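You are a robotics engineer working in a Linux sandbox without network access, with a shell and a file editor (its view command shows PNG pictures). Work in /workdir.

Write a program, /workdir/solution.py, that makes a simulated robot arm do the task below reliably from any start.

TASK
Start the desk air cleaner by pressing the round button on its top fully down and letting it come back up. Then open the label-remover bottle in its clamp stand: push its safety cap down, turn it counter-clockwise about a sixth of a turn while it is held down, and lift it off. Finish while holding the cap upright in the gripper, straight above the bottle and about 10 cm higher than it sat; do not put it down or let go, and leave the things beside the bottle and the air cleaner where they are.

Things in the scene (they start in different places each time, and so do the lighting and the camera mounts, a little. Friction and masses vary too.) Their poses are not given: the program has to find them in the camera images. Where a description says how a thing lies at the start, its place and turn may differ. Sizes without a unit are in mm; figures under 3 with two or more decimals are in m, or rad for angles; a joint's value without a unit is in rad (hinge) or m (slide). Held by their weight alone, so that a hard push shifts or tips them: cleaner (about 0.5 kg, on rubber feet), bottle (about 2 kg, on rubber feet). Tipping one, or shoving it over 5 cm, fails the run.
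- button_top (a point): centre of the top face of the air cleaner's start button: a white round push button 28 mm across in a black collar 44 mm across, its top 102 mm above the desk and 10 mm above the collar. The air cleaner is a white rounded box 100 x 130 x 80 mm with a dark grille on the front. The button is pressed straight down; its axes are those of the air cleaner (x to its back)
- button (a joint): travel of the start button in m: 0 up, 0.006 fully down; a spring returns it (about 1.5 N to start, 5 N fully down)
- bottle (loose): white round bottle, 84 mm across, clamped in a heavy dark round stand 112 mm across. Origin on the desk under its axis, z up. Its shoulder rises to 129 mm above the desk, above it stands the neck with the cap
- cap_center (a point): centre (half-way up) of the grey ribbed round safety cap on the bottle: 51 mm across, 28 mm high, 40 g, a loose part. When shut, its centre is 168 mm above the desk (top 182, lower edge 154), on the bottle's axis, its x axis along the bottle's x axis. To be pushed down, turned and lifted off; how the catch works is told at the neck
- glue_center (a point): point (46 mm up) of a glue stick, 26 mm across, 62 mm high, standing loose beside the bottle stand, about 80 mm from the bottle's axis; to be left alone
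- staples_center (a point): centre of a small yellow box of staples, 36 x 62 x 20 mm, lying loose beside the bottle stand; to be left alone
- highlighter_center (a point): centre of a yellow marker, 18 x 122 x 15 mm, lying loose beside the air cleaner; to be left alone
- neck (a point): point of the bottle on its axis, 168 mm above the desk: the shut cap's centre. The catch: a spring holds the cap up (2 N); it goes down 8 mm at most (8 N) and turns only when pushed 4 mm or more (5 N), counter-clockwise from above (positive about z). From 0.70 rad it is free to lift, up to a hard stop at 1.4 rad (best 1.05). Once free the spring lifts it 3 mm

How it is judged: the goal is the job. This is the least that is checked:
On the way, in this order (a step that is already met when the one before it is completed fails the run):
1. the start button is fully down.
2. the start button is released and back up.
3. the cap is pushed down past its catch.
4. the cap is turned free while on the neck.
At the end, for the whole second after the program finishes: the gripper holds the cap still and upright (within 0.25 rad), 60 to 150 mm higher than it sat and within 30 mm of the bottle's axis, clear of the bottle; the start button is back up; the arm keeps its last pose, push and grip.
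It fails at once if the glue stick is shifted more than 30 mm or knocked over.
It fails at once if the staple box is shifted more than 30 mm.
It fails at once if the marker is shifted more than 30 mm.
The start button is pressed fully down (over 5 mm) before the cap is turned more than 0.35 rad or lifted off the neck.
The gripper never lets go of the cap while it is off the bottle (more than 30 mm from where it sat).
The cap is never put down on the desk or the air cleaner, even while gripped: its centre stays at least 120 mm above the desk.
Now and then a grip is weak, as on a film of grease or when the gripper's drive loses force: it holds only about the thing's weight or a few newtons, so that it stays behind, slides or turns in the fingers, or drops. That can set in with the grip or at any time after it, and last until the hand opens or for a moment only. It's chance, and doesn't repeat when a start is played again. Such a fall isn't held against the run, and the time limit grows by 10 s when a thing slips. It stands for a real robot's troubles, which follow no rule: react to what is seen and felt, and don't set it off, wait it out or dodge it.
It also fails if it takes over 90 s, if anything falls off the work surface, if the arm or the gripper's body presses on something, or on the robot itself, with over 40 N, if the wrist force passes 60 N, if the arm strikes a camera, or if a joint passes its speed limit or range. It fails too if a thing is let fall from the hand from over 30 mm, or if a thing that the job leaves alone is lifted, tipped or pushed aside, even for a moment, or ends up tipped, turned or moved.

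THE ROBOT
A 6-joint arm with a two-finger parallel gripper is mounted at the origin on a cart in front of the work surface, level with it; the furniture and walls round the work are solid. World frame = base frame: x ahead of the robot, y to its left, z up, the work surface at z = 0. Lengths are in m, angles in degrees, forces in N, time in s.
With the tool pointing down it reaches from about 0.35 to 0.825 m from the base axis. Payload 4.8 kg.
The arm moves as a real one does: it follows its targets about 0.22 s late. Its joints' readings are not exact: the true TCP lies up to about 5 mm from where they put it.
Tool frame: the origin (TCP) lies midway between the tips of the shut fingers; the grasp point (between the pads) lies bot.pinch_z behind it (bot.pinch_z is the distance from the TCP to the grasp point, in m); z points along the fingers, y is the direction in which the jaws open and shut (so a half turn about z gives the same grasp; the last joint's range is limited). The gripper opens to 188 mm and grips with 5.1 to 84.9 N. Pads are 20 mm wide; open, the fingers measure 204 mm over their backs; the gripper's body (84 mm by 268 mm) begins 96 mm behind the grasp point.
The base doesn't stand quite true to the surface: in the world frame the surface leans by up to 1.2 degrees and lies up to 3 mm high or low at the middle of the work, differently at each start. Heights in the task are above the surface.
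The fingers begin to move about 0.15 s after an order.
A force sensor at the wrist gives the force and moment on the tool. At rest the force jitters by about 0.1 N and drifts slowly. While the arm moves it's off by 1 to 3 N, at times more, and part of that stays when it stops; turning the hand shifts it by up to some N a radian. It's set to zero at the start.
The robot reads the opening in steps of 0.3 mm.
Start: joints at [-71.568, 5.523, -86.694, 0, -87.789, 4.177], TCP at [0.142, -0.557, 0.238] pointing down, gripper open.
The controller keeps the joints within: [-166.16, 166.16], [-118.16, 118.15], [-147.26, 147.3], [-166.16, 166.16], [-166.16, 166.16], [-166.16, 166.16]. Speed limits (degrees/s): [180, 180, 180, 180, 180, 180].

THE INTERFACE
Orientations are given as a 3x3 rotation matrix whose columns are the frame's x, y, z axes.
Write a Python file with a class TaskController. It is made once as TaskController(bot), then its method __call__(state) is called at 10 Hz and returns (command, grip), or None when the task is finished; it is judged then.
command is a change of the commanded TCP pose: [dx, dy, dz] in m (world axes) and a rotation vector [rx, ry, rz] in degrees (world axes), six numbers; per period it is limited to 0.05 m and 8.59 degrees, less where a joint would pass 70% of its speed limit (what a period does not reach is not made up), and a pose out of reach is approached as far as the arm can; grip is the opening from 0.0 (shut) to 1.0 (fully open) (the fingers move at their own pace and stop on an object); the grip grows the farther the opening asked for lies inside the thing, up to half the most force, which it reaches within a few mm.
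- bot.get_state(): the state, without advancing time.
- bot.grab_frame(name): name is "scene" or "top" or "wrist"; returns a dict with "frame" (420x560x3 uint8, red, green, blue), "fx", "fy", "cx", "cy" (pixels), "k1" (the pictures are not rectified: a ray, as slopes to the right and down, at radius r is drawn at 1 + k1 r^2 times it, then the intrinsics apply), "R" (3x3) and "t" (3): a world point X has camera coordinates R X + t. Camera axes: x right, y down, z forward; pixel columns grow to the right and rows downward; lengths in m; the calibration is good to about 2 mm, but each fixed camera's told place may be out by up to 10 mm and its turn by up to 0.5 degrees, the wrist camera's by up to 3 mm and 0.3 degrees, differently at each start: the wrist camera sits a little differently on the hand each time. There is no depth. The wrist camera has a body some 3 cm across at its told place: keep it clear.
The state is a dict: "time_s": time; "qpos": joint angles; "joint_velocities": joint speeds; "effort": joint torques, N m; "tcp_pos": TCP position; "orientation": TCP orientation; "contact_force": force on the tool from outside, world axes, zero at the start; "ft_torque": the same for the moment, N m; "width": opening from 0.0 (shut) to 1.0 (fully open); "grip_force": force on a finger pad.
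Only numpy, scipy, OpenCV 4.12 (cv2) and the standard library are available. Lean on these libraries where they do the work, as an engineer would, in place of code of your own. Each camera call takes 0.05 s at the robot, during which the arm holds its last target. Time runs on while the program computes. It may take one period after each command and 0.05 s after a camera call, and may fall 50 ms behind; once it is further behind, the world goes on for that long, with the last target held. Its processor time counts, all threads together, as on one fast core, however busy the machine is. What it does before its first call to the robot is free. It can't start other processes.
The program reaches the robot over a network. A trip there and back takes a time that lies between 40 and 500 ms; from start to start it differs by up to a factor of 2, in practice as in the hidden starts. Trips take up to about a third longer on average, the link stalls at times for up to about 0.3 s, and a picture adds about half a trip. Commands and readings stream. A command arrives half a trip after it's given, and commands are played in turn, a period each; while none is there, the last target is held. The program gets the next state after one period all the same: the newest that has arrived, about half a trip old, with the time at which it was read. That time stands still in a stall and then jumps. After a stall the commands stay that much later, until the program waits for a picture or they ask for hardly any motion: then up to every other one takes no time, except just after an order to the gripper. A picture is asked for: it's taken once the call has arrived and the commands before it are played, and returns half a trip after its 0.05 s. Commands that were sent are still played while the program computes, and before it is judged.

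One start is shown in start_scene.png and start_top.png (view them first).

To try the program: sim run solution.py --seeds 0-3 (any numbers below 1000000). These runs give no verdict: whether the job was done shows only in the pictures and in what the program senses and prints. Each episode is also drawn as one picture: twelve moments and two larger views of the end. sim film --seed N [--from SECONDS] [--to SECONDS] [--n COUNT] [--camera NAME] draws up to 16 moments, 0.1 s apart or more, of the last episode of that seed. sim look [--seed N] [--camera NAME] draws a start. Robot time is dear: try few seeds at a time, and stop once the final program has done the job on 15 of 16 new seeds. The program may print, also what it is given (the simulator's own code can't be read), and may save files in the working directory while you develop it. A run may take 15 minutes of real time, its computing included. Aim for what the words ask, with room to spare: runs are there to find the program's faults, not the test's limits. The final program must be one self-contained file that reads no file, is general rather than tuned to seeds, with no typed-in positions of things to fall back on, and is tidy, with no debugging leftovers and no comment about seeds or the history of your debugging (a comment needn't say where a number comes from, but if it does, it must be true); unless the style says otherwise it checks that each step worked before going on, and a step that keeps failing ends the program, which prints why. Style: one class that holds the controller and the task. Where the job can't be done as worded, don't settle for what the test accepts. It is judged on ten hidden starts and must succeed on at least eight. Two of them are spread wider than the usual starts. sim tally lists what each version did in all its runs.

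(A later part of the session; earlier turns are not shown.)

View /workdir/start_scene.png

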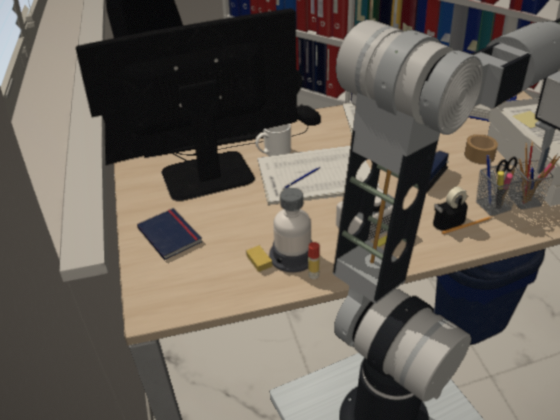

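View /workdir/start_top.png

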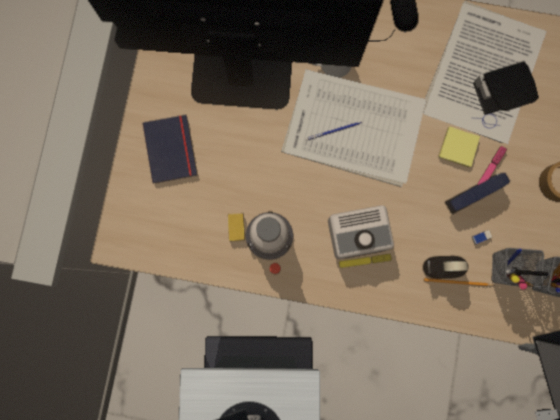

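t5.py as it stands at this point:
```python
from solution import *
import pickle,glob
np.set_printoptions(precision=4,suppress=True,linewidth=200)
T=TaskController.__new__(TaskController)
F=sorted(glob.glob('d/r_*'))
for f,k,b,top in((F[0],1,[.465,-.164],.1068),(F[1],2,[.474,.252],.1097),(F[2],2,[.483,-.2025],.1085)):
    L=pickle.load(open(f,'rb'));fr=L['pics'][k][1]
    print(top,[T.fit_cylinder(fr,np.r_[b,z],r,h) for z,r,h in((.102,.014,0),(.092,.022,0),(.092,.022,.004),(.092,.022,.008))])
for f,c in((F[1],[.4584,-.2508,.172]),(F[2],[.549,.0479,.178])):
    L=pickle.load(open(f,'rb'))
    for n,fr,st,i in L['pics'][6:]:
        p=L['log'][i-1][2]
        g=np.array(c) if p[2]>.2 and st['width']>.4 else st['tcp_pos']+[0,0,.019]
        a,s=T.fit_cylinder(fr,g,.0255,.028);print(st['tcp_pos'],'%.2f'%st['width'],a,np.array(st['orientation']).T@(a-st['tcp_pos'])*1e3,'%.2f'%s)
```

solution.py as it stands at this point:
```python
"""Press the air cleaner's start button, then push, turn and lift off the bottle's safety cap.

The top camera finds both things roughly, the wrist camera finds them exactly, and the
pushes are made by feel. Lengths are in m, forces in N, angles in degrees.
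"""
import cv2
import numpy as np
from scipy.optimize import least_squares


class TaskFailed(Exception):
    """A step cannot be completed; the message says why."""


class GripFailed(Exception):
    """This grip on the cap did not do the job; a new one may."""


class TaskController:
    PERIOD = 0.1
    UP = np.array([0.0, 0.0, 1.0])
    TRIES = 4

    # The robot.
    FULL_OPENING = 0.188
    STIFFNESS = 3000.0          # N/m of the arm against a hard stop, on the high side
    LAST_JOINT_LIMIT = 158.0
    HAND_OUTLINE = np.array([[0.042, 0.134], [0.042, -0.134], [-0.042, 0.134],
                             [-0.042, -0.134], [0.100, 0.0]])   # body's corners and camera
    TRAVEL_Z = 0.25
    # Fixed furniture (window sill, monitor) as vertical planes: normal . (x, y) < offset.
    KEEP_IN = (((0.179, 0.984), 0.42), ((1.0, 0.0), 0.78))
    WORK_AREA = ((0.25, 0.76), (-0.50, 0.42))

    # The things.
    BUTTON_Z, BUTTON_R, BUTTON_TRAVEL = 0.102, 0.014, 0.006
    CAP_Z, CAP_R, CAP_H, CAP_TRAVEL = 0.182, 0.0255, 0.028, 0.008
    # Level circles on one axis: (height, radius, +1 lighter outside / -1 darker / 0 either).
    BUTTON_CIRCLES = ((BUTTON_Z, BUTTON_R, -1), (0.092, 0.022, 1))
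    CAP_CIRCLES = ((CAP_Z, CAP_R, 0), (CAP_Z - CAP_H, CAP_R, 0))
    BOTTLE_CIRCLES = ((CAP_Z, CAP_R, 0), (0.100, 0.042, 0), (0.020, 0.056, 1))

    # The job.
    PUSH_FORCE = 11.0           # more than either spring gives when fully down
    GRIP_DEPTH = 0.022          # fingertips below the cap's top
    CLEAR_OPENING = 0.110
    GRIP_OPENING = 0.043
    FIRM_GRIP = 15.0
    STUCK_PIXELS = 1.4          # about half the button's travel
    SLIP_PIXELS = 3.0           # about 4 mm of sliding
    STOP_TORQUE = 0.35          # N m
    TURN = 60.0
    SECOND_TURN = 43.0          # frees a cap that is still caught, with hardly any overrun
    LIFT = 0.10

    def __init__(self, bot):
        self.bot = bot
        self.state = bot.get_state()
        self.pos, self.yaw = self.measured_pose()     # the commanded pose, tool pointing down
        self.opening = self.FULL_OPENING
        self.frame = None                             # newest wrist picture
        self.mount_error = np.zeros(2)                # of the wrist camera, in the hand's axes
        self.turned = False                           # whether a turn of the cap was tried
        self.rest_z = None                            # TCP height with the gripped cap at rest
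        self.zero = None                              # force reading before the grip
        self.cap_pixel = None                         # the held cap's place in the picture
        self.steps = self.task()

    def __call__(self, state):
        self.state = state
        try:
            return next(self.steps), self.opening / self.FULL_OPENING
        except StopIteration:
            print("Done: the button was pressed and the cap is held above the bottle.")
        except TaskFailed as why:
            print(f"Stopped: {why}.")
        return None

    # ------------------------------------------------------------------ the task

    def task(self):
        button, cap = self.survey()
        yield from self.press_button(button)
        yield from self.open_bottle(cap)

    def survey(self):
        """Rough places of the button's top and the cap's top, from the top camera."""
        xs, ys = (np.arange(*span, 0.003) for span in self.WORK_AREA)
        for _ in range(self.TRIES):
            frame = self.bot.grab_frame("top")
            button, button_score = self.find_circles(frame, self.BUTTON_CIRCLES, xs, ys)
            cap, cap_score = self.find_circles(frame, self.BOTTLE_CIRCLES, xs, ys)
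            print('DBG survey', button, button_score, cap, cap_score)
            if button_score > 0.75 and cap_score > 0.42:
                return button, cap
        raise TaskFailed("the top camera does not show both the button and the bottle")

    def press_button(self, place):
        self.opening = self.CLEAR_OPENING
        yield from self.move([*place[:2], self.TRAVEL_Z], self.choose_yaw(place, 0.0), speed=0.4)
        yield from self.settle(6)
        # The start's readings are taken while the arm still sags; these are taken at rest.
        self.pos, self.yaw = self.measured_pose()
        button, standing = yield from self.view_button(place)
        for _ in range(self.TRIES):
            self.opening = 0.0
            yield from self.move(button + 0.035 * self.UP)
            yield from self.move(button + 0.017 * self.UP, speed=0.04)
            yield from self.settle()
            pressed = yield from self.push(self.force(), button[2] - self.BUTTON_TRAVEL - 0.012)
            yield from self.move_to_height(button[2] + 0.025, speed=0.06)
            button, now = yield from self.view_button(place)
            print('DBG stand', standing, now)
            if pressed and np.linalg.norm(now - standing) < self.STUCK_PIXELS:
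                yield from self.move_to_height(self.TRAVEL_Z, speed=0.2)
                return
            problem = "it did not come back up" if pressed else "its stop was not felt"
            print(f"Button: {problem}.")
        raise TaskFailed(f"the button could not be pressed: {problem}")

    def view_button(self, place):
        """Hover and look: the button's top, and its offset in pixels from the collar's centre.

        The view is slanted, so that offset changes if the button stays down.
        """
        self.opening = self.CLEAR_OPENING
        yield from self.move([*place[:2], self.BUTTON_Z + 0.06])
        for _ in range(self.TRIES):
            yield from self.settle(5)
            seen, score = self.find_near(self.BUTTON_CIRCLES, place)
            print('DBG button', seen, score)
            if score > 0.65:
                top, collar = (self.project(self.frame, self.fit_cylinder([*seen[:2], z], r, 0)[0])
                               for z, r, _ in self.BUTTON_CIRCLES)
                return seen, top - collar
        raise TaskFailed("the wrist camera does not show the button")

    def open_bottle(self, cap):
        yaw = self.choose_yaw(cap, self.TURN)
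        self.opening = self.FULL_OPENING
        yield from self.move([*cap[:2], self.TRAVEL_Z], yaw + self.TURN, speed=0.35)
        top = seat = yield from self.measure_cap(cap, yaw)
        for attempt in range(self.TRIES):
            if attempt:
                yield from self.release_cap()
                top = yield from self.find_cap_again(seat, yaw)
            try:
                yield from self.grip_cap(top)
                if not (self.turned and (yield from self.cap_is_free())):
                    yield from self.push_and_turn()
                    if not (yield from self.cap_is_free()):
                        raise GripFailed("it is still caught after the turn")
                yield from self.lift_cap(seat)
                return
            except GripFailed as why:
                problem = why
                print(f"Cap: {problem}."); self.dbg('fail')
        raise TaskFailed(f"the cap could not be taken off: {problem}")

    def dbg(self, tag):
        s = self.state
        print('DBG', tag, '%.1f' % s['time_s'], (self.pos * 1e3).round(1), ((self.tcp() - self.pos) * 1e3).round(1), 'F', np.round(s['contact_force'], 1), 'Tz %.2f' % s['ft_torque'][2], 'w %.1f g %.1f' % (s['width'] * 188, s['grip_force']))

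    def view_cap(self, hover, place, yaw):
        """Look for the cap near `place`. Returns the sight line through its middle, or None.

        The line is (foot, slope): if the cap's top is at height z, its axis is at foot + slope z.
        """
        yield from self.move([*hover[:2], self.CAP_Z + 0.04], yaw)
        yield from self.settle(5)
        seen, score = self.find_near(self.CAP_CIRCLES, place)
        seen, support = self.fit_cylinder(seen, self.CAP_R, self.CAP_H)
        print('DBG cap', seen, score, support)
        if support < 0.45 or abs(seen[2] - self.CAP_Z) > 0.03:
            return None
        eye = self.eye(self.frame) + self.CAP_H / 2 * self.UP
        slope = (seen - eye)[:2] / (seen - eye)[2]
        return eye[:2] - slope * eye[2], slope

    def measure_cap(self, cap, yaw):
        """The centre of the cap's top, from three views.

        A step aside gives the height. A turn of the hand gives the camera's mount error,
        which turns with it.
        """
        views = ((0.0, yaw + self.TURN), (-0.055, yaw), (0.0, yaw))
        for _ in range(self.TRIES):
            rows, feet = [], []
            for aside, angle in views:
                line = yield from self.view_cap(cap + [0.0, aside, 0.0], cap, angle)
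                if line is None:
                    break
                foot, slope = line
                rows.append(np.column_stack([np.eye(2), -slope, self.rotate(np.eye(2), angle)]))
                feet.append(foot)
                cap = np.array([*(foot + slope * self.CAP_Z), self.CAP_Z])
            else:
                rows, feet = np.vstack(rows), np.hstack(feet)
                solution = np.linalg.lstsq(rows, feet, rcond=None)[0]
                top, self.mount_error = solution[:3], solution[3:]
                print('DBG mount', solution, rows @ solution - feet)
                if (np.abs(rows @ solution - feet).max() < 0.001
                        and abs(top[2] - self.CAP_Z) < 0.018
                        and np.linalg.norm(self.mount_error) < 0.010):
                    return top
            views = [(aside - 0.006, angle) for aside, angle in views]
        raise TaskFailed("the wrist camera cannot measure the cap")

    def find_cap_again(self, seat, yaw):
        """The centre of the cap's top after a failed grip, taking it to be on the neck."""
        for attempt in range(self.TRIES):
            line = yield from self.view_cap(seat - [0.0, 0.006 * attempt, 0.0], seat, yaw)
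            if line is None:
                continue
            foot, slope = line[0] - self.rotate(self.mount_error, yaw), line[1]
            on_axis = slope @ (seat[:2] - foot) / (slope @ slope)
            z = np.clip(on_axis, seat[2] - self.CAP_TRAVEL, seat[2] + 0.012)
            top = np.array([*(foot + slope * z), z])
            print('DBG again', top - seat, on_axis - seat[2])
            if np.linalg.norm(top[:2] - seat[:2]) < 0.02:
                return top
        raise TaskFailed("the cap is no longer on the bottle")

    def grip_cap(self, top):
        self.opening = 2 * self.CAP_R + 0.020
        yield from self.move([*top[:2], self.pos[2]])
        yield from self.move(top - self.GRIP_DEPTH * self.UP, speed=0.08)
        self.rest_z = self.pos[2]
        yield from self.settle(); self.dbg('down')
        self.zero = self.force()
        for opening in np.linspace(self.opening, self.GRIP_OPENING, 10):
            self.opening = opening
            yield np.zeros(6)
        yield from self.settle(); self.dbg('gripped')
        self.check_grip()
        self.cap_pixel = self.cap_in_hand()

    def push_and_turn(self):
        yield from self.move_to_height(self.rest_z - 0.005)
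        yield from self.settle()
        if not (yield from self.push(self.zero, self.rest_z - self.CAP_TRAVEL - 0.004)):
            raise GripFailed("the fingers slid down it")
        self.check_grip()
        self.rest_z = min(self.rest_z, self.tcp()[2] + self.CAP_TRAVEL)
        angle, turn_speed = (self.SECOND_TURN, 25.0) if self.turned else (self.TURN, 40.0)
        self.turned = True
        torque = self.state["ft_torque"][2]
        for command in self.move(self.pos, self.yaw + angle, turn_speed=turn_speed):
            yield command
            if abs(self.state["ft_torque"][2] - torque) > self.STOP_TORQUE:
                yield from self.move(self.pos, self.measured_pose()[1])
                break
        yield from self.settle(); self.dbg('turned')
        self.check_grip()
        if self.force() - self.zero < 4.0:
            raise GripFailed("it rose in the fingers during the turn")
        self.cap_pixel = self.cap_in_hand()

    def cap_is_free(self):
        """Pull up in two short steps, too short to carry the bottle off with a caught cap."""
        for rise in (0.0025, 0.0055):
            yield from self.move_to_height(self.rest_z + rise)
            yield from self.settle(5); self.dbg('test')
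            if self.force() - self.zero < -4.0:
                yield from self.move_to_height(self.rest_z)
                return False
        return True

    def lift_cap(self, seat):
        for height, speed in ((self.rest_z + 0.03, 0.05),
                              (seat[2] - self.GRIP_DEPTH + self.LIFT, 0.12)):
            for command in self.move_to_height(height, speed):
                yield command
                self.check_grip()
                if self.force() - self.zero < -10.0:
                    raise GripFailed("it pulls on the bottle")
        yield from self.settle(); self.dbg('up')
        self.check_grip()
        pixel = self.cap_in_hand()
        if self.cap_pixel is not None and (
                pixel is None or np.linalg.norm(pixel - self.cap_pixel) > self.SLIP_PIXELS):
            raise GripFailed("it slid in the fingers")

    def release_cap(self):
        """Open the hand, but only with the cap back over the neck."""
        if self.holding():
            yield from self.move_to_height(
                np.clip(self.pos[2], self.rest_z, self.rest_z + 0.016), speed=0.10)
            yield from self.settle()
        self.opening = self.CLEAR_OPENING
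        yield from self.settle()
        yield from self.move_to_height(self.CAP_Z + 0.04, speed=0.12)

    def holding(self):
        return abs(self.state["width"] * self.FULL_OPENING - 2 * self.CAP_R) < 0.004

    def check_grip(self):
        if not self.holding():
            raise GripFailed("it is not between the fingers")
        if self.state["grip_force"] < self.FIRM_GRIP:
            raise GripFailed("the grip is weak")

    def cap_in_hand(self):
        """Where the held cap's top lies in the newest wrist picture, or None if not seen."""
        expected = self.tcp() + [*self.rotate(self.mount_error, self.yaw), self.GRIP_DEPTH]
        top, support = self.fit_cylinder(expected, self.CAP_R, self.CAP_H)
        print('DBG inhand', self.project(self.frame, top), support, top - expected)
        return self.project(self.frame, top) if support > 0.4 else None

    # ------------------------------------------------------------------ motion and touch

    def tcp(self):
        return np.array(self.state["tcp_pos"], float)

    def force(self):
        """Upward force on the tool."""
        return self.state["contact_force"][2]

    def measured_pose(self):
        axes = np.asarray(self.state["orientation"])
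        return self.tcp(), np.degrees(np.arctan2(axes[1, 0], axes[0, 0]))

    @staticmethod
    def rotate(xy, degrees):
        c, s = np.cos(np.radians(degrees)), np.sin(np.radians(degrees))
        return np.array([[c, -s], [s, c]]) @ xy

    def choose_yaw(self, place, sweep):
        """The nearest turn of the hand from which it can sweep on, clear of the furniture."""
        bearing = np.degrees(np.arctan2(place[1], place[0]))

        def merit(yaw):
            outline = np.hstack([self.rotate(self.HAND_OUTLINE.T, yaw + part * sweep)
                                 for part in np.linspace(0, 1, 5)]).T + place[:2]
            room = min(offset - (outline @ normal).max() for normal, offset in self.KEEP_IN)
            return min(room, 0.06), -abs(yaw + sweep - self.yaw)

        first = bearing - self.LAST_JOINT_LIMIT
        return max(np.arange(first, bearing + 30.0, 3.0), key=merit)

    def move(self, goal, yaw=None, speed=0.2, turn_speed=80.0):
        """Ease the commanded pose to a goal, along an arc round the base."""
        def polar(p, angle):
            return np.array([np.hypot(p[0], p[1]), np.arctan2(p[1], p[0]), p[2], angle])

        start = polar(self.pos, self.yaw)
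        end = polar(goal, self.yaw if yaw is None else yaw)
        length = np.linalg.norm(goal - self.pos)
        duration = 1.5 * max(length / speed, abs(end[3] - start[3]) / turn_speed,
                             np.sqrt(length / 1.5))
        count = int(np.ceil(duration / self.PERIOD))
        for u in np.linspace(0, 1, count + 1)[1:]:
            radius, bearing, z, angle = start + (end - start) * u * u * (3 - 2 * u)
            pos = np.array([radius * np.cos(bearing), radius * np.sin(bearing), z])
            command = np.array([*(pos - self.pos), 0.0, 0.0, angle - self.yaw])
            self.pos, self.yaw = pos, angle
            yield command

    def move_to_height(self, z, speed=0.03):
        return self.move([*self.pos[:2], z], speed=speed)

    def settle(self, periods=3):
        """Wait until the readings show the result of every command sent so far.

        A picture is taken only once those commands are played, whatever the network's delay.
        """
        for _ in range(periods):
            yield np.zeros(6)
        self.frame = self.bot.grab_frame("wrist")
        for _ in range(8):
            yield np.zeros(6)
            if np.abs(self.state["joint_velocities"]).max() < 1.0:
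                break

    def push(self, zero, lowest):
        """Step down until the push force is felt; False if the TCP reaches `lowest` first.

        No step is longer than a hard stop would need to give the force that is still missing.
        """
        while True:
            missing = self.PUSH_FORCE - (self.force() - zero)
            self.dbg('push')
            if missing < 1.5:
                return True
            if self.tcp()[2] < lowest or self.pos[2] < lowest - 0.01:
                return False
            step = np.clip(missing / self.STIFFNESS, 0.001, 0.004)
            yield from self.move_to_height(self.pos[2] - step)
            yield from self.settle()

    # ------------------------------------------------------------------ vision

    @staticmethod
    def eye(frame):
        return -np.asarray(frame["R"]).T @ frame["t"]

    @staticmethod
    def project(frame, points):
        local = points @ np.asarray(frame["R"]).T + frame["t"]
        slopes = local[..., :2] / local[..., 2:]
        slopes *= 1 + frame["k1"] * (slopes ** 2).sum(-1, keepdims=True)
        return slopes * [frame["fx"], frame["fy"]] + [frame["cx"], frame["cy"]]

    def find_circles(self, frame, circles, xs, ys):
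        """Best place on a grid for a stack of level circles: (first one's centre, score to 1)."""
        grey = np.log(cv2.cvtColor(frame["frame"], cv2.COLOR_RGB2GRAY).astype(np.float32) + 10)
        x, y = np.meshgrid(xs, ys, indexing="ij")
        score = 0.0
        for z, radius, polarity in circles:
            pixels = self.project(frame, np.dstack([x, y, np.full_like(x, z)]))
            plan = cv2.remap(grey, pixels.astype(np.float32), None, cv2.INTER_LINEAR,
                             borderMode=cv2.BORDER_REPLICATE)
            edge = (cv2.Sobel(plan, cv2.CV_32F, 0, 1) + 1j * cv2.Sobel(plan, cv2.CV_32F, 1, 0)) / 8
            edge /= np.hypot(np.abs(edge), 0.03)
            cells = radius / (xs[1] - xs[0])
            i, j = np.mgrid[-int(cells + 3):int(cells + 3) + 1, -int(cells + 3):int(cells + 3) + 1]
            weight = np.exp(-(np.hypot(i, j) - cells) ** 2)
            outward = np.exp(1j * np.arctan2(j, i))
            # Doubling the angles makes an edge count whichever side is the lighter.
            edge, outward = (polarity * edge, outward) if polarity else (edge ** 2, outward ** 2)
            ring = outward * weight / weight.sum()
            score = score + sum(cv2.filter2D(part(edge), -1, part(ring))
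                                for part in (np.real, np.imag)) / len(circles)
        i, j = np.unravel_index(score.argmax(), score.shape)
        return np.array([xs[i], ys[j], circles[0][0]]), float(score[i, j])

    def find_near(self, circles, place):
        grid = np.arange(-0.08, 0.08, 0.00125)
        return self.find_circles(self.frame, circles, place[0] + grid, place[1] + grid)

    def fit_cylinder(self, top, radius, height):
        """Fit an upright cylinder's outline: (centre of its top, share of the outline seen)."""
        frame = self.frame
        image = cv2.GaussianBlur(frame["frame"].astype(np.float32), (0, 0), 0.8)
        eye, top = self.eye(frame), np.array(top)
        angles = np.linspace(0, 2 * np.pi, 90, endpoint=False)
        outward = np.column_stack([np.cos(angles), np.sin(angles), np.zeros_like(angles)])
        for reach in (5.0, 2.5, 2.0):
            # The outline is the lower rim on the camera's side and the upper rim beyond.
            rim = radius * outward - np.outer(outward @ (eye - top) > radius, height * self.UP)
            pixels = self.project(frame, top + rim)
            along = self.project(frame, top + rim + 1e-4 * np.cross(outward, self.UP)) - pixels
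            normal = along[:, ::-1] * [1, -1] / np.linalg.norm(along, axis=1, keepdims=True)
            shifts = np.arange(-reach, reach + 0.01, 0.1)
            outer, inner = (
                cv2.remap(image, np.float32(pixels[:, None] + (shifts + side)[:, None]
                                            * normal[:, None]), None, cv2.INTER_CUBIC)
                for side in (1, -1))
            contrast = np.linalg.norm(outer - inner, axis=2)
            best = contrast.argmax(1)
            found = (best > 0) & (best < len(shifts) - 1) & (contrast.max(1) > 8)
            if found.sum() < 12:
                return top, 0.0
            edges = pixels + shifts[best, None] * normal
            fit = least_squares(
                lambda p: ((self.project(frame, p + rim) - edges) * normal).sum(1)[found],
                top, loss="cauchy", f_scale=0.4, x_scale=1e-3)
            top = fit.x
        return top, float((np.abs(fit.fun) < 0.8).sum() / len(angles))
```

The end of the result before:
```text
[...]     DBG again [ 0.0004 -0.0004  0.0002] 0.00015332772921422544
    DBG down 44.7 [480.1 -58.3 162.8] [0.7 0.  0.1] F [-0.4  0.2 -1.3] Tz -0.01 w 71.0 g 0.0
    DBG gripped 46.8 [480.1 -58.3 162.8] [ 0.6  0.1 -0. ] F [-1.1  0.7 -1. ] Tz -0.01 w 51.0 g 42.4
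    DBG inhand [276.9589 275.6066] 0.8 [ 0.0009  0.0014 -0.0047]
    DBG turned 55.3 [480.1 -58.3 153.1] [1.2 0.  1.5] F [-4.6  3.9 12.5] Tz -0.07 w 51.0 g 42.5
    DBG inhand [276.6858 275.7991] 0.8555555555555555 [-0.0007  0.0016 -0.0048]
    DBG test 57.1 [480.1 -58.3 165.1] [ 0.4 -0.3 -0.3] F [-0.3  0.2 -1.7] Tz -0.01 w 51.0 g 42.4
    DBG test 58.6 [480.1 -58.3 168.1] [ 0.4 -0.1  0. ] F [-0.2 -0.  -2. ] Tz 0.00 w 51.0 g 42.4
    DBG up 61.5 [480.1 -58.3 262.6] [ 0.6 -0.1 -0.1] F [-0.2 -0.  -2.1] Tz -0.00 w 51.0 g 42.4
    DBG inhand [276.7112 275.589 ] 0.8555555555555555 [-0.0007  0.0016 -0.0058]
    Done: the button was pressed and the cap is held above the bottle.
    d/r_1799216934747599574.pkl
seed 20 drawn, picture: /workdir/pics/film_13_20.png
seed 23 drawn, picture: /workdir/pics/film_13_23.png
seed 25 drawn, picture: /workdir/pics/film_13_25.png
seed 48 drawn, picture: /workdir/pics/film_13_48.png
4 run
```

```bash
cd /workdir; cat > ed.py <<'E'
s=open('solution.py').read()
def cut(a,b,new):
    global s
    i=s.index(a);j=s.index(b,i);s=s[:i]+new+s[j:]
def rep(a,b):
    global s
    assert a in s,a
    s=s.replace(a,b)
def save(): open('solution.py','w').write(s)
E
cat > edit.py <<'E'
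from ed import *
rep('''        yield from self.settle(6)
        # The start's readings are taken while the arm still sags; these are taken at rest.
        self.pos, self.yaw = self.measured_pose()
''','')
rep('''            yield from self.settle(5)
            seen, score = self.find_near(self.BUTTON''','''            yield from self.look()
            seen, score = self.find_near(self.BUTTON''')
rep('''        yield from self.settle(5)
        seen, score = self.find_near(self.CAP''','''        yield from self.look()
        seen, score = self.find_near(self.CAP''')
rep('''    def push(self''','''    def look(self):
        """Come to rest in free air for a picture, and align the commanded pose with the readings."""
        yield from self.settle(6)
        print('DBG sync', (self.tcp() - self.pos) * 1e3)
        self.pos, self.yaw = self.measured_pose()

    def push(self''')
rep("cap_pixel","cap_row")
rep('''        pixel = self.cap_in_hand()
        if self.cap_row is not None and (
                pixel is None or np.linalg.norm(pixel - self.cap_row) > self.SLIP_PIXELS):''','''        row = self.cap_in_hand()
        if self.cap_row is not None and (row is None or abs(row - self.cap_row) > self.SLIP_PIXELS):''')
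rep('"""Where the held cap\'s top lies in the newest wrist picture, or None if not seen."""','"""The row of the held cap\'s top in the newest wrist picture, or None if not seen."""')
rep("return self.project(self.frame, top) if","return self.project(self.frame, top)[1] if")
rep("the held cap's place in the picture","the held cap's row in the picture")
rep('''        for attempt in range(self.TRIES):
            if attempt:''','''        for attempt in range(self.GRIPS):
            if attempt:''')
rep("    TRIES = 4\n","    TRIES = 4\n    GRIPS = 6\n")
save()
E
python3 edit.py; cat solution.py logger.py > dev.py; sim run dev.py --seeds 100-107 > o.txt;  grep -vE "DBG (push|survey|button|cap|test|gripped)" o.txt
```

```text
seed 100: ran (44.38 s, 0.18 s of it while the program computed)
  peaks (forces smoothed over 0.04 s; joint_speed as a share of its limit): {'wrist_N': 13.14, 'joint_speed': 0.37}
  printed:
    DBG sync [0.1321 1.1862 0.4099]
    DBG sync [-0.482  -0.8011 -0.1508]
    DBG stand [-0.5351  4.0779] [-0.2013  4.5599]
    DBG sync [0.4516 0.4605 0.9192]
    DBG sync [-0.0756  0.3526 -0.861 ]
    DBG sync [ 0.2811  0.6277 -0.0056]
    DBG mount [ 0.4981  0.0889  0.1838 -0.0028  0.0007] [ 0. -0. -0.  0.  0. -0.]
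    DBG down 26.9 [498.1  88.9 161.8] [-0.2 -0.8  0.1] F [-0.8  0.4  0.2] Tz 0.01 w 71.0 g 0.0
    DBG inhand [279.9676 278.7396] 0.6888888888888889 [ 0.0022  0.0023 -0.0056]
    DBG turned 36.8 [498.1  88.9 151.8] [ 1.4 -0.5  2. ] F [ 0.1  0.5 10.7] Tz -0.02 w 50.7 g 42.4
    DBG inhand [279.8418 278.8624] 0.8777777777777778 [-0.0009  0.0031 -0.0055]
    DBG up 42.8 [498.1  88.9 261.8] [-0.3 -0.7 -0.1] F [ 0.  -0.2 -0.5] Tz -0.01 w 50.7 g 42.4
    DBG inhand [279.9176 278.7085] 0.8333333333333334 [-0.0008  0.0028 -0.0058]
    Done: the button was pressed and the cap is held above the bottle.
    d/r_1799217083717474946.pkl
seed 101: ran (44.99 s, 0.1 s of it while the program computed)
  peaks (forces smoothed over 0.04 s; joint_speed as a share of its limit): {'wrist_N': 11.38, 'joint_speed': 0.37}
  printed:
    DBG sync [-3.8632 -0.0519  3.2541]
    DBG sync [-0.1534  0.1821 -0.187 ]
    DBG stand [0.2737 6.113 ] [0.4158 6.2723]
    DBG sync [ 0.0754 -0.0227  0.597 ]
    DBG sync [-0.1079  0.0373 -0.5699]
    DBG sync [0.1821 0.7614 0.0062]
    DBG mount [ 0.4654 -0.0645  0.1817 -0.0024  0.0002] [ 0.      0.      0.0001 -0.     -0.0001  0.    ]
    DBG down 28.0 [465.4 -64.5 159.7] [-0.1 -1.   0.2] F [ 1.1 -0.2  0.1] Tz 0.04 w 71.0 g 0.0
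    DBG inhand [280.8386 278.1625] 0.8 [ 0.0022  0.0021 -0.0052]
    DBG turned 37.5 [465.4 -64.5 149.8] [-0.2 -1.3  2. ] F [-0.5 -0.1 11.4] Tz -0.02 w 50.7 g 42.3
    DBG inhand [280.5229 277.8612] 0.8222222222222222 [-0.0003  0.0022 -0.004 ]
    DBG up 43.4 [465.4 -64.5 259.7] [-0.2 -0.8 -0.1] F [ 0.1 -0.2 -0.6] Tz -0.02 w 50.7 g 42.3
    DBG inhand [280.7493 278.2779] 0.7333333333333333 [-0.0006  0.0027 -0.0054]
    Done: the button was pressed and the cap is held above the bottle.
    d/r_1799217083531139840.pkl
seed 102: ran (45.33 s, 0.12 s of it while the program computed)
  peaks (forces smoothed over 0.04 s; joint_speed as a share of its limit): {'wrist_N': 9.29, 'joint_speed': 0.36}
  printed:
    DBG sync [-1.7231 -1.7914  6.2186]
    DBG sync [ 0.0067  0.1565 -0.098 ]
    DBG stand [0.5495 2.9409] [0.764  3.0798]
    DBG sync [ 0.0096 -0.1875  0.092 ]
    DBG sync [-0.0306  0.0365 -0.0725]
    DBG sync [ 0.0335  0.2303 -0.0005]
    DBG mount [0.5398 0.0552 0.1806 0.0001 0.0003] [ 0.      0.     -0.0001 -0.      0.0001  0.    ]
    DBG down 28.3 [539.8  55.2 158.6] [ 0.  -0.1  0.1] F [-0.   0.4 -1.7] Tz -0.02 w 71.0 g 0.0
    DBG inhand [280.071  272.6748] 0.8 [ 0.0018  0.0013 -0.0053]
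    DBG turned 37.9 [539.8  55.2 149. ] [ 0.7 -0.6  1.5] F [-0.2 -0.   8.5] Tz -0.02 w 51.0 g 42.4
    DBG inhand [279.9088 272.9005] 0.8888888888888888 [-0.0001  0.0019 -0.0043]
    DBG up 43.7 [539.8  55.2 258.6] [-0.1 -0.1 -0.1] F [ 0.   0.1 -2.2] Tz -0.01 w 51.0 g 42.4
    DBG inhand [279.9845 272.8095] 0.8444444444444444 [-0.0001  0.0017 -0.0048]
    Done: the button was pressed and the cap is held above the bottle.
    d/r_1799217083585596504.pkl
seed 103: ran (48.1 s, 0.15 s of it while the program computed)
  peaks (forces smoothed over 0.04 s; joint_speed as a share of its limit): {'wrist_N': 11.29, 'joint_speed': 0.36}
  printed:
    DBG sync [-2.7645 -2.2458  6.3091]
    DBG sync [-0.2743  1.3742 -0.1645]
    DBG stand [0.6725 4.2954] [0.9305 4.365 ]
    DBG sync [ 0.3146 -1.0545  0.1295]
    DBG sync [-0.0512 -0.0557 -0.1113]
    DBG sync [0.1976 0.3566 0.0661]
    DBG mount [ 0.5097 -0.2551  0.1812 -0.0025 -0.0011] [ 0.     -0.     -0.0001  0.      0.0001 -0.    ]
    DBG down 29.7 [ 509.7 -255.1  159.2] [-0.2 -0.5  0.1] F [-0.3 -0.  -1.5] Tz 0.02 w 71.0 g 0.0
    DBG inhand [282.8117 277.692 ] 0.8111111111111111 [ 0.0021  0.0019 -0.0057]
    DBG turned 40.2 [ 509.7 -255.1  149.2] [ 0.2 -0.9  1.9] F [ 0.   0.1 10.6] Tz -0.01 w 50.7 g 42.4
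    DBG inhand [282.9282 277.5828] 0.8555555555555555 [-0.0006  0.0025 -0.0051]
    DBG up 46.4 [ 509.7 -255.1  259.2] [-0.3 -0.4 -0.2] F [ 0.2  0.2 -2.4] Tz -0.00 w 50.7 g 42.4
    DBG inhand [282.7657 277.5903] 0.8555555555555555 [-0.0004  0.0026 -0.0073]
    Done: the button was pressed and the cap is held above the bottle.
    d/r_1799217083530286583.pkl
seed 104: ran (54.3 s, 0.07 s of it while the program computed)
  peaks (forces smoothed over 0.04 s; joint_speed as a share of its limit): {'wrist_N': 12.94, 'joint_speed': 0.36}
  printed:
    DBG sync [-0.2651 -1.281   6.2389]
    DBG sync [-0.6989  0.0005 -0.1166]
    DBG stand [-0.4159  4.6761] [-0.5236  4.8925]
    DBG sync [ 0.689  -0.1231  0.1046]
    DBG sync [ 0.0961  0.0475 -0.0823]
    DBG sync [-0.2108  0.3327  0.0076]
    DBG mount [ 0.4713  0.1741  0.1881 -0.0018  0.0006] [-0.     -0.     -0.0001  0.      0.0001 -0.    ]
    DBG down 28.1 [471.3 174.1 166.1] [ 0.1 -0.5  0.1] F [-0.4 -0.6 -1.1] Tz 0.02 w 71.0 g 0.0
    Cap: the grip is weak.
    DBG fail 30.1 [471.3 174.1 166.1] [-0.2 -0.5  0. ] F [-0.3  0.2 -1.5] Tz 0.01 w 51.6 g 3.3
    DBG sync [ 0.1031 -0.476   0.0115]
    DBG again [ 0.0003 -0.0003 -0.0003] -0.0002583741083804214
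    DBG down 36.5 [471.6 173.9 165.8] [-0.   0.1  0.1] F [-0.4  0.1 -1.6] Tz 0.00 w 71.0 g 0.0
    DBG inhand [279.3699 275.9452] 0.8444444444444444 [ 0.0022  0.0019 -0.0066]
    DBG turned 46.6 [471.6 173.9 156.4] [ 1.  -0.3  1.4] F [-0.6  0.9  8.5] Tz -0.02 w 51.0 g 42.5
    DBG inhand [279.3102 275.9847] 0.7777777777777778 [-0.0004  0.0025 -0.0057]
    DBG up 52.7 [471.6 173.9 266.1] [-0.2  0.3 -0.1] F [ 0.2  0.2 -2. ] Tz -0.02 w 51.0 g 42.4
    DBG inhand [279.4746 275.9186] 0.8 [-0.0005  0.0025 -0.0066]
    Done: the button was pressed and the cap is held above the bottle.
    d/r_1799217145444653328.pkl
seed 105: ran (42.43 s, 0.12 s of it while the program computed)
  peaks (forces smoothed over 0.04 s; joint_speed as a share of its limit): {'wrist_N': 12.18, 'joint_speed': 0.34}
  printed:
    DBG sync [ 0.8123 -1.2024  6.2945]
    DBG sync [-0.1071  0.3104  0.0483]
    DBG stand [0.7826 3.7051] [0.6959 3.9198]
    DBG sync [ 0.1293 -0.1369  0.0711]
    DBG sync [-0.0906 -0.1192 -0.2095]
    DBG sync [0.0305 0.5964 0.0188]
    DBG mount [ 0.4491 -0.1183  0.1881  0.0001 -0.0021] [-0.      0.      0.0001 -0.     -0.0001  0.    ]
    DBG down 25.5 [ 449.1 -118.3  166.1] [ 0.1 -0.8  0.2] F [ 0.5 -0.8 -1.5] Tz 0.05 w 71.0 g 0.0
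    DBG inhand [285.4112 273.6256] 0.8888888888888888 [ 0.0019  0.0024 -0.0058]
    DBG turned 35.0 [ 449.1 -118.3  156.2] [ 1.2 -0.9  1.7] F [ 0.3  0.2 10.8] Tz -0.03 w 50.7 g 42.5
    DBG inhand [285.3632 273.5978] 0.9111111111111111 [-0.0011  0.0029 -0.0059]
    DBG up 40.9 [ 449.1 -118.3  266.1] [-0.1 -0.8  0. ] F [ 0.2 -0.  -2.5] Tz -0.00 w 50.7 g 42.4
    DBG inhand [285.2053 273.4864] 0.8888888888888888 [-0.0009  0.0028 -0.0066]
    Done: the button was pressed and the cap is held above the bottle.
    d/r_1799217148012097189.pkl
seed 106: ran (80.51 s, 0.11 s of it while the program computed)
  peaks (forces smoothed over 0.04 s; joint_speed as a share of its limit): {'wrist_N': 10.3, 'joint_speed': 0.37}
  printed:
    DBG sync [-3.0766 -2.1322  6.3852]
    DBG sync [-0.1715  0.0535 -0.3029]
    DBG stand [0.2751 8.3457] [0.6991 5.6217]
    Button: it did not come back up.
    DBG sync [-0.0286  0.0517 -0.028 ]
    DBG stand [0.2751 8.3457] [0.5208 6.6116]
    Button: it did not come back up.
    DBG sync [ 0.1172 -0.2007  0.0363]
    DBG stand [0.2751 8.3457] [0.0842 6.4567]
    Button: it did not come back up.
    DBG sync [-0.012   0.0542  0.0363]
    DBG stand [0.2751 8.3457] [0.4436 8.4111]
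    DBG sync [0.1289 0.1263 0.1547]
    DBG sync [-0.0219  0.0207 -0.1916]
    DBG sync [-0.0456  0.0027  0.0424]
    DBG mount [ 0.458  -0.3103  0.1811 -0.001   0.0005] [ 0.  0.  0. -0. -0.  0.]
    DBG down 56.6 [ 458.  -310.3  159.1] [-0.  -0.2  0.1] F [ 1.2 -0.3 -1.3] Tz -0.01 w 71.0 g 0.0
    Cap: the grip is weak.
    DBG fail 58.5 [ 458.  -310.3  159.1] [-0.1 -0.1  0. ] F [ 1.3 -0.1 -1.5] Tz -0.03 w 51.0 g 5.4
    DBG sync [-0.0595 -0.1631  0.0398]
    DBG again [ 0.     -0.0001  0.    ] 4.8276782303541266e-05
    DBG down 64.4 [ 458.  -310.4  159.2] [-0.  -0.1  0.1] F [ 0.9 -0.5 -1.3] Tz -0.02 w 71.0 g 0.0
    DBG inhand [280.4451 274.4158] 0.7777777777777778 [ 0.0018  0.0008 -0.0048]
    DBG turned 73.3 [ 458.  -310.4  149.4] [ 0.4 -0.2  1.6] F [-0.1 -0.2 10. ] Tz -0.03 w 50.7 g 42.4
    DBG inhand [280.6    274.4715] 0.8111111111111111 [ 0.0001  0.002  -0.0048]
    DBG up 78.9 [ 458.  -310.4  259.1] [-0.2 -0.2 -0.2] F [ 0.4  0.3 -2.1] Tz -0.01 w 50.7 g 42.4
    DBG inhand [280.4319 274.6132] 0.8 [ 0.0002  0.0018 -0.0049]
    Done: the button was pressed and the cap is held above the bottle.
    d/r_1799217149168449223.pkl
seed 107: ran (40.04 s, 0.12 s of it while the program computed)
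  peaks (forces smoothed over 0.04 s; joint_speed as a share of its limit): {'wrist_N': 12.24, 'joint_speed': 0.37}
  printed:
    DBG sync [-0.0062  1.3175  0.3995]
    DBG sync [-0.0626  0.0897 -0.1478]
    DBG stand [-0.1848  5.9202] [-0.2455  6.0866]
    DBG sync [ 0.063  -0.088   0.1685]
    DBG sync [ 0.3819  0.0785 -0.074 ]
    DBG sync [-0.3855  0.6467 -0.0219]
    DBG mount [ 0.453   0.091   0.1816 -0.0009  0.0001] [-0.     -0.      0.0001  0.     -0.0001 -0.    ]
    DBG down 24.1 [453.   91.  159.6] [ 0.  -0.7  0.1] F [-0.5 -0.1 -0. ] Tz 0.02 w 71.0 g 0.0
    DBG inhand [281.5434 275.8058] 0.8555555555555555 [ 0.0017  0.0022 -0.0046]
    DBG turned 33.0 [453.   91.  149.5] [ 0.5 -0.9  1.9] F [ 0.7  0.4 11.1] Tz -0.05 w 50.7 g 42.5
    DBG inhand [281.6617 275.8011] 0.8666666666666667 [-0.0011  0.0027 -0.0048]
    DBG up 38.5 [453.   91.  259.6] [-0.1 -0.7 -0.2] F [ 0.   0.4 -1. ] Tz -0.02 w 50.7 g 42.4
    DBG inhand [281.5284 275.7074] 0.7555555555555555 [-0.0008  0.0026 -0.0066]
    Done: the button was pressed and the cap is held above the bottle.
    d/r_1799217152381985666.pkl
seed 100 drawn, picture: /workdir/pics/film_21_100.png
seed 101 drawn, picture: /workdir/pics/film_21_101.png
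seed 102 drawn, picture: /workdir/pics/film_21_102.png
seed 103 drawn, picture: /workdir/pics/film_21_103.png
seed 104 drawn, picture: /workdir/pics/film_21_104.png
seed 105 drawn, picture: /workdir/pics/film_21_105.png
seed 106 drawn, picture: /workdir/pics/film_21_106.png
seed 107 drawn, picture: /workdir/pics/film_21_107.png
8 run
```

```bash
cd /workdir; cat > t6.py <<'E'
from solution import *
import pickle,glob
np.set_printoptions(precision=2,suppress=True,linewidth=200)
T=TaskController.__new__(TaskController);R=[]
for f in sorted(glob.glob('d/r_*'))[-12:]:
    L=pickle.load(open(f,'rb'));P=[p for p in L['pics'] if .5<p[2]['width']<.6 and .15<p[2]['tcp_pos'][2]<.175 and p[0]=='wrist' and p[3]<350]
    P=[p for p in P if np.linalg.norm(p[2]['tcp_pos']-P[0][2]['tcp_pos'])<.02]
    for p in P[:4]:
        T.frame=p[1];seen,sc=T.find_near(T.BUTTON_CIRCLES,p[2]['tcp_pos']);u=T.project(T.frame,seen).astype(int)
        fits=[T.fit_cylinder([*seen[:2],z],r,0) for z,r,_ in T.BUTTON_CIRCLES]
        print(f[-8:],[(a[2].round(4),round(b,2)) for a,b in fits],T.project(T.frame,fits[0][0])-T.project(T.frame,fits[1][0]))
        R.append(cv2.resize(((p[1]['frame'][u[1]-45:u[1]+40,u[0]-42:u[0]+43,::-1]/255.)**.6*255).astype('u1'),None,fx=3,fy=3,interpolation=cv2.INTER_CUBIC))
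while len(R)%8:R.append(R[0]*0)
cv2.imwrite('m.png',np.vstack([np.hstack(R[i:i+8]) for i in range(0,len(R),8)]))
E
sed -i 's/^from solution import \*/from solution import *\nimport solution;solution.print=lambda *a:None/' t6.py; python3 t6.py
```

View /workdir/m.png

```text
9574.pkl [(np.float64(0.0985), 0.89), (np.float64(0.0985), 0.8)] [-0.74  5.75]
9574.pkl [(np.float64(0.0991), 0.92), (np.float64(0.0983), 0.78)] [-0.77  5.77]
3818.pkl [(np.float64(0.1002), 0.97), (np.float64(0.099), 0.68)] [-0.17  6.76]
3818.pkl [(np.float64(0.0995), 0.92), (np.float64(0.0986), 0.72)] [-0.27  6.79]
9509.pkl [(np.float64(0.0998), 0.73), (np.float64(0.079), 0.58)] [-0.11  8.01]
9509.pkl [(np.float64(0.101), 0.71), (np.float64(0.0789), 0.52)] [0.01 7.82]
3890.pkl [(np.float64(0.0947), 0.97), (np.float64(0.092), 0.8)] [0.23 6.04]
3890.pkl [(np.float64(0.0946), 0.96), (np.float64(0.0924), 0.79)] [0.22 5.91]
6583.pkl [(np.float64(0.0902), 1.0), (np.float64(0.0944), 0.84)] [0.69 4.26]
6583.pkl [(np.float64(0.0897), 0.99), (np.float64(0.0944), 0.84)] [0.86 4.37]
9840.pkl [(np.float64(0.0913), 1.0), (np.float64(0.0892), 0.7)] [0.25 6.14]
9840.pkl [(np.float64(0.0913), 0.99), (np.float64(0.0887), 0.68)] [0.46 6.31]
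6504.pkl [(np.float64(0.1066), 0.88), (np.float64(0.0883), 0.87)] [0.61 2.95]
6504.pkl [(np.float64(0.106), 0.86), (np.float64(0.0884), 0.87)] [0.78 3.1 ]
4946.pkl [(np.float64(0.1145), 0.63), (np.float64(0.0984), 0.84)] [-0.63  4.07]
4946.pkl [(np.float64(0.0922), 0.73), (np.float64(0.0998), 0.79)] [-0.7  6.4]
3328.pkl [(np.float64(0.0927), 0.99), (np.float64(0.0961), 0.79)] [-0.43  4.69]
3328.pkl [(np.float64(0.0926), 0.94), (np.float64(0.0964), 0.74)] [-0.53  4.9 ]
7189.pkl [(np.float64(0.1087), 0.89), (np.float64(0.0954), 0.79)] [0.84 3.71]
7189.pkl [(np.float64(0.1075), 0.82), (np.float64(0.0952), 0.9)] [0.65 3.89]
9223.pkl [(np.float64(0.096), 0.83), (np.float64(0.0814), 0.54)] [0.25 8.4 ]
9223.pkl [(np.float64(0.0962), 0.82), (np.float64(0.0823), 0.56)] [0.42 8.45]
9223.pkl [(np.float64(0.0969), 0.81), (np.float64(0.0823), 0.57)] [0.58 8.39]
9223.pkl [(np.float64(0.0974), 0.74), (np.float64(0.1036), 0.79)] [0.81 5.56]
5666.pkl [(np.float64(0.0952), 0.93), (np.float64(0.095), 0.91)] [-0.19  5.97]
5666.pkl [(np.float64(0.0946), 0.98), (np.float64(0.0954), 0.89)] [-0.21  6.05]
```

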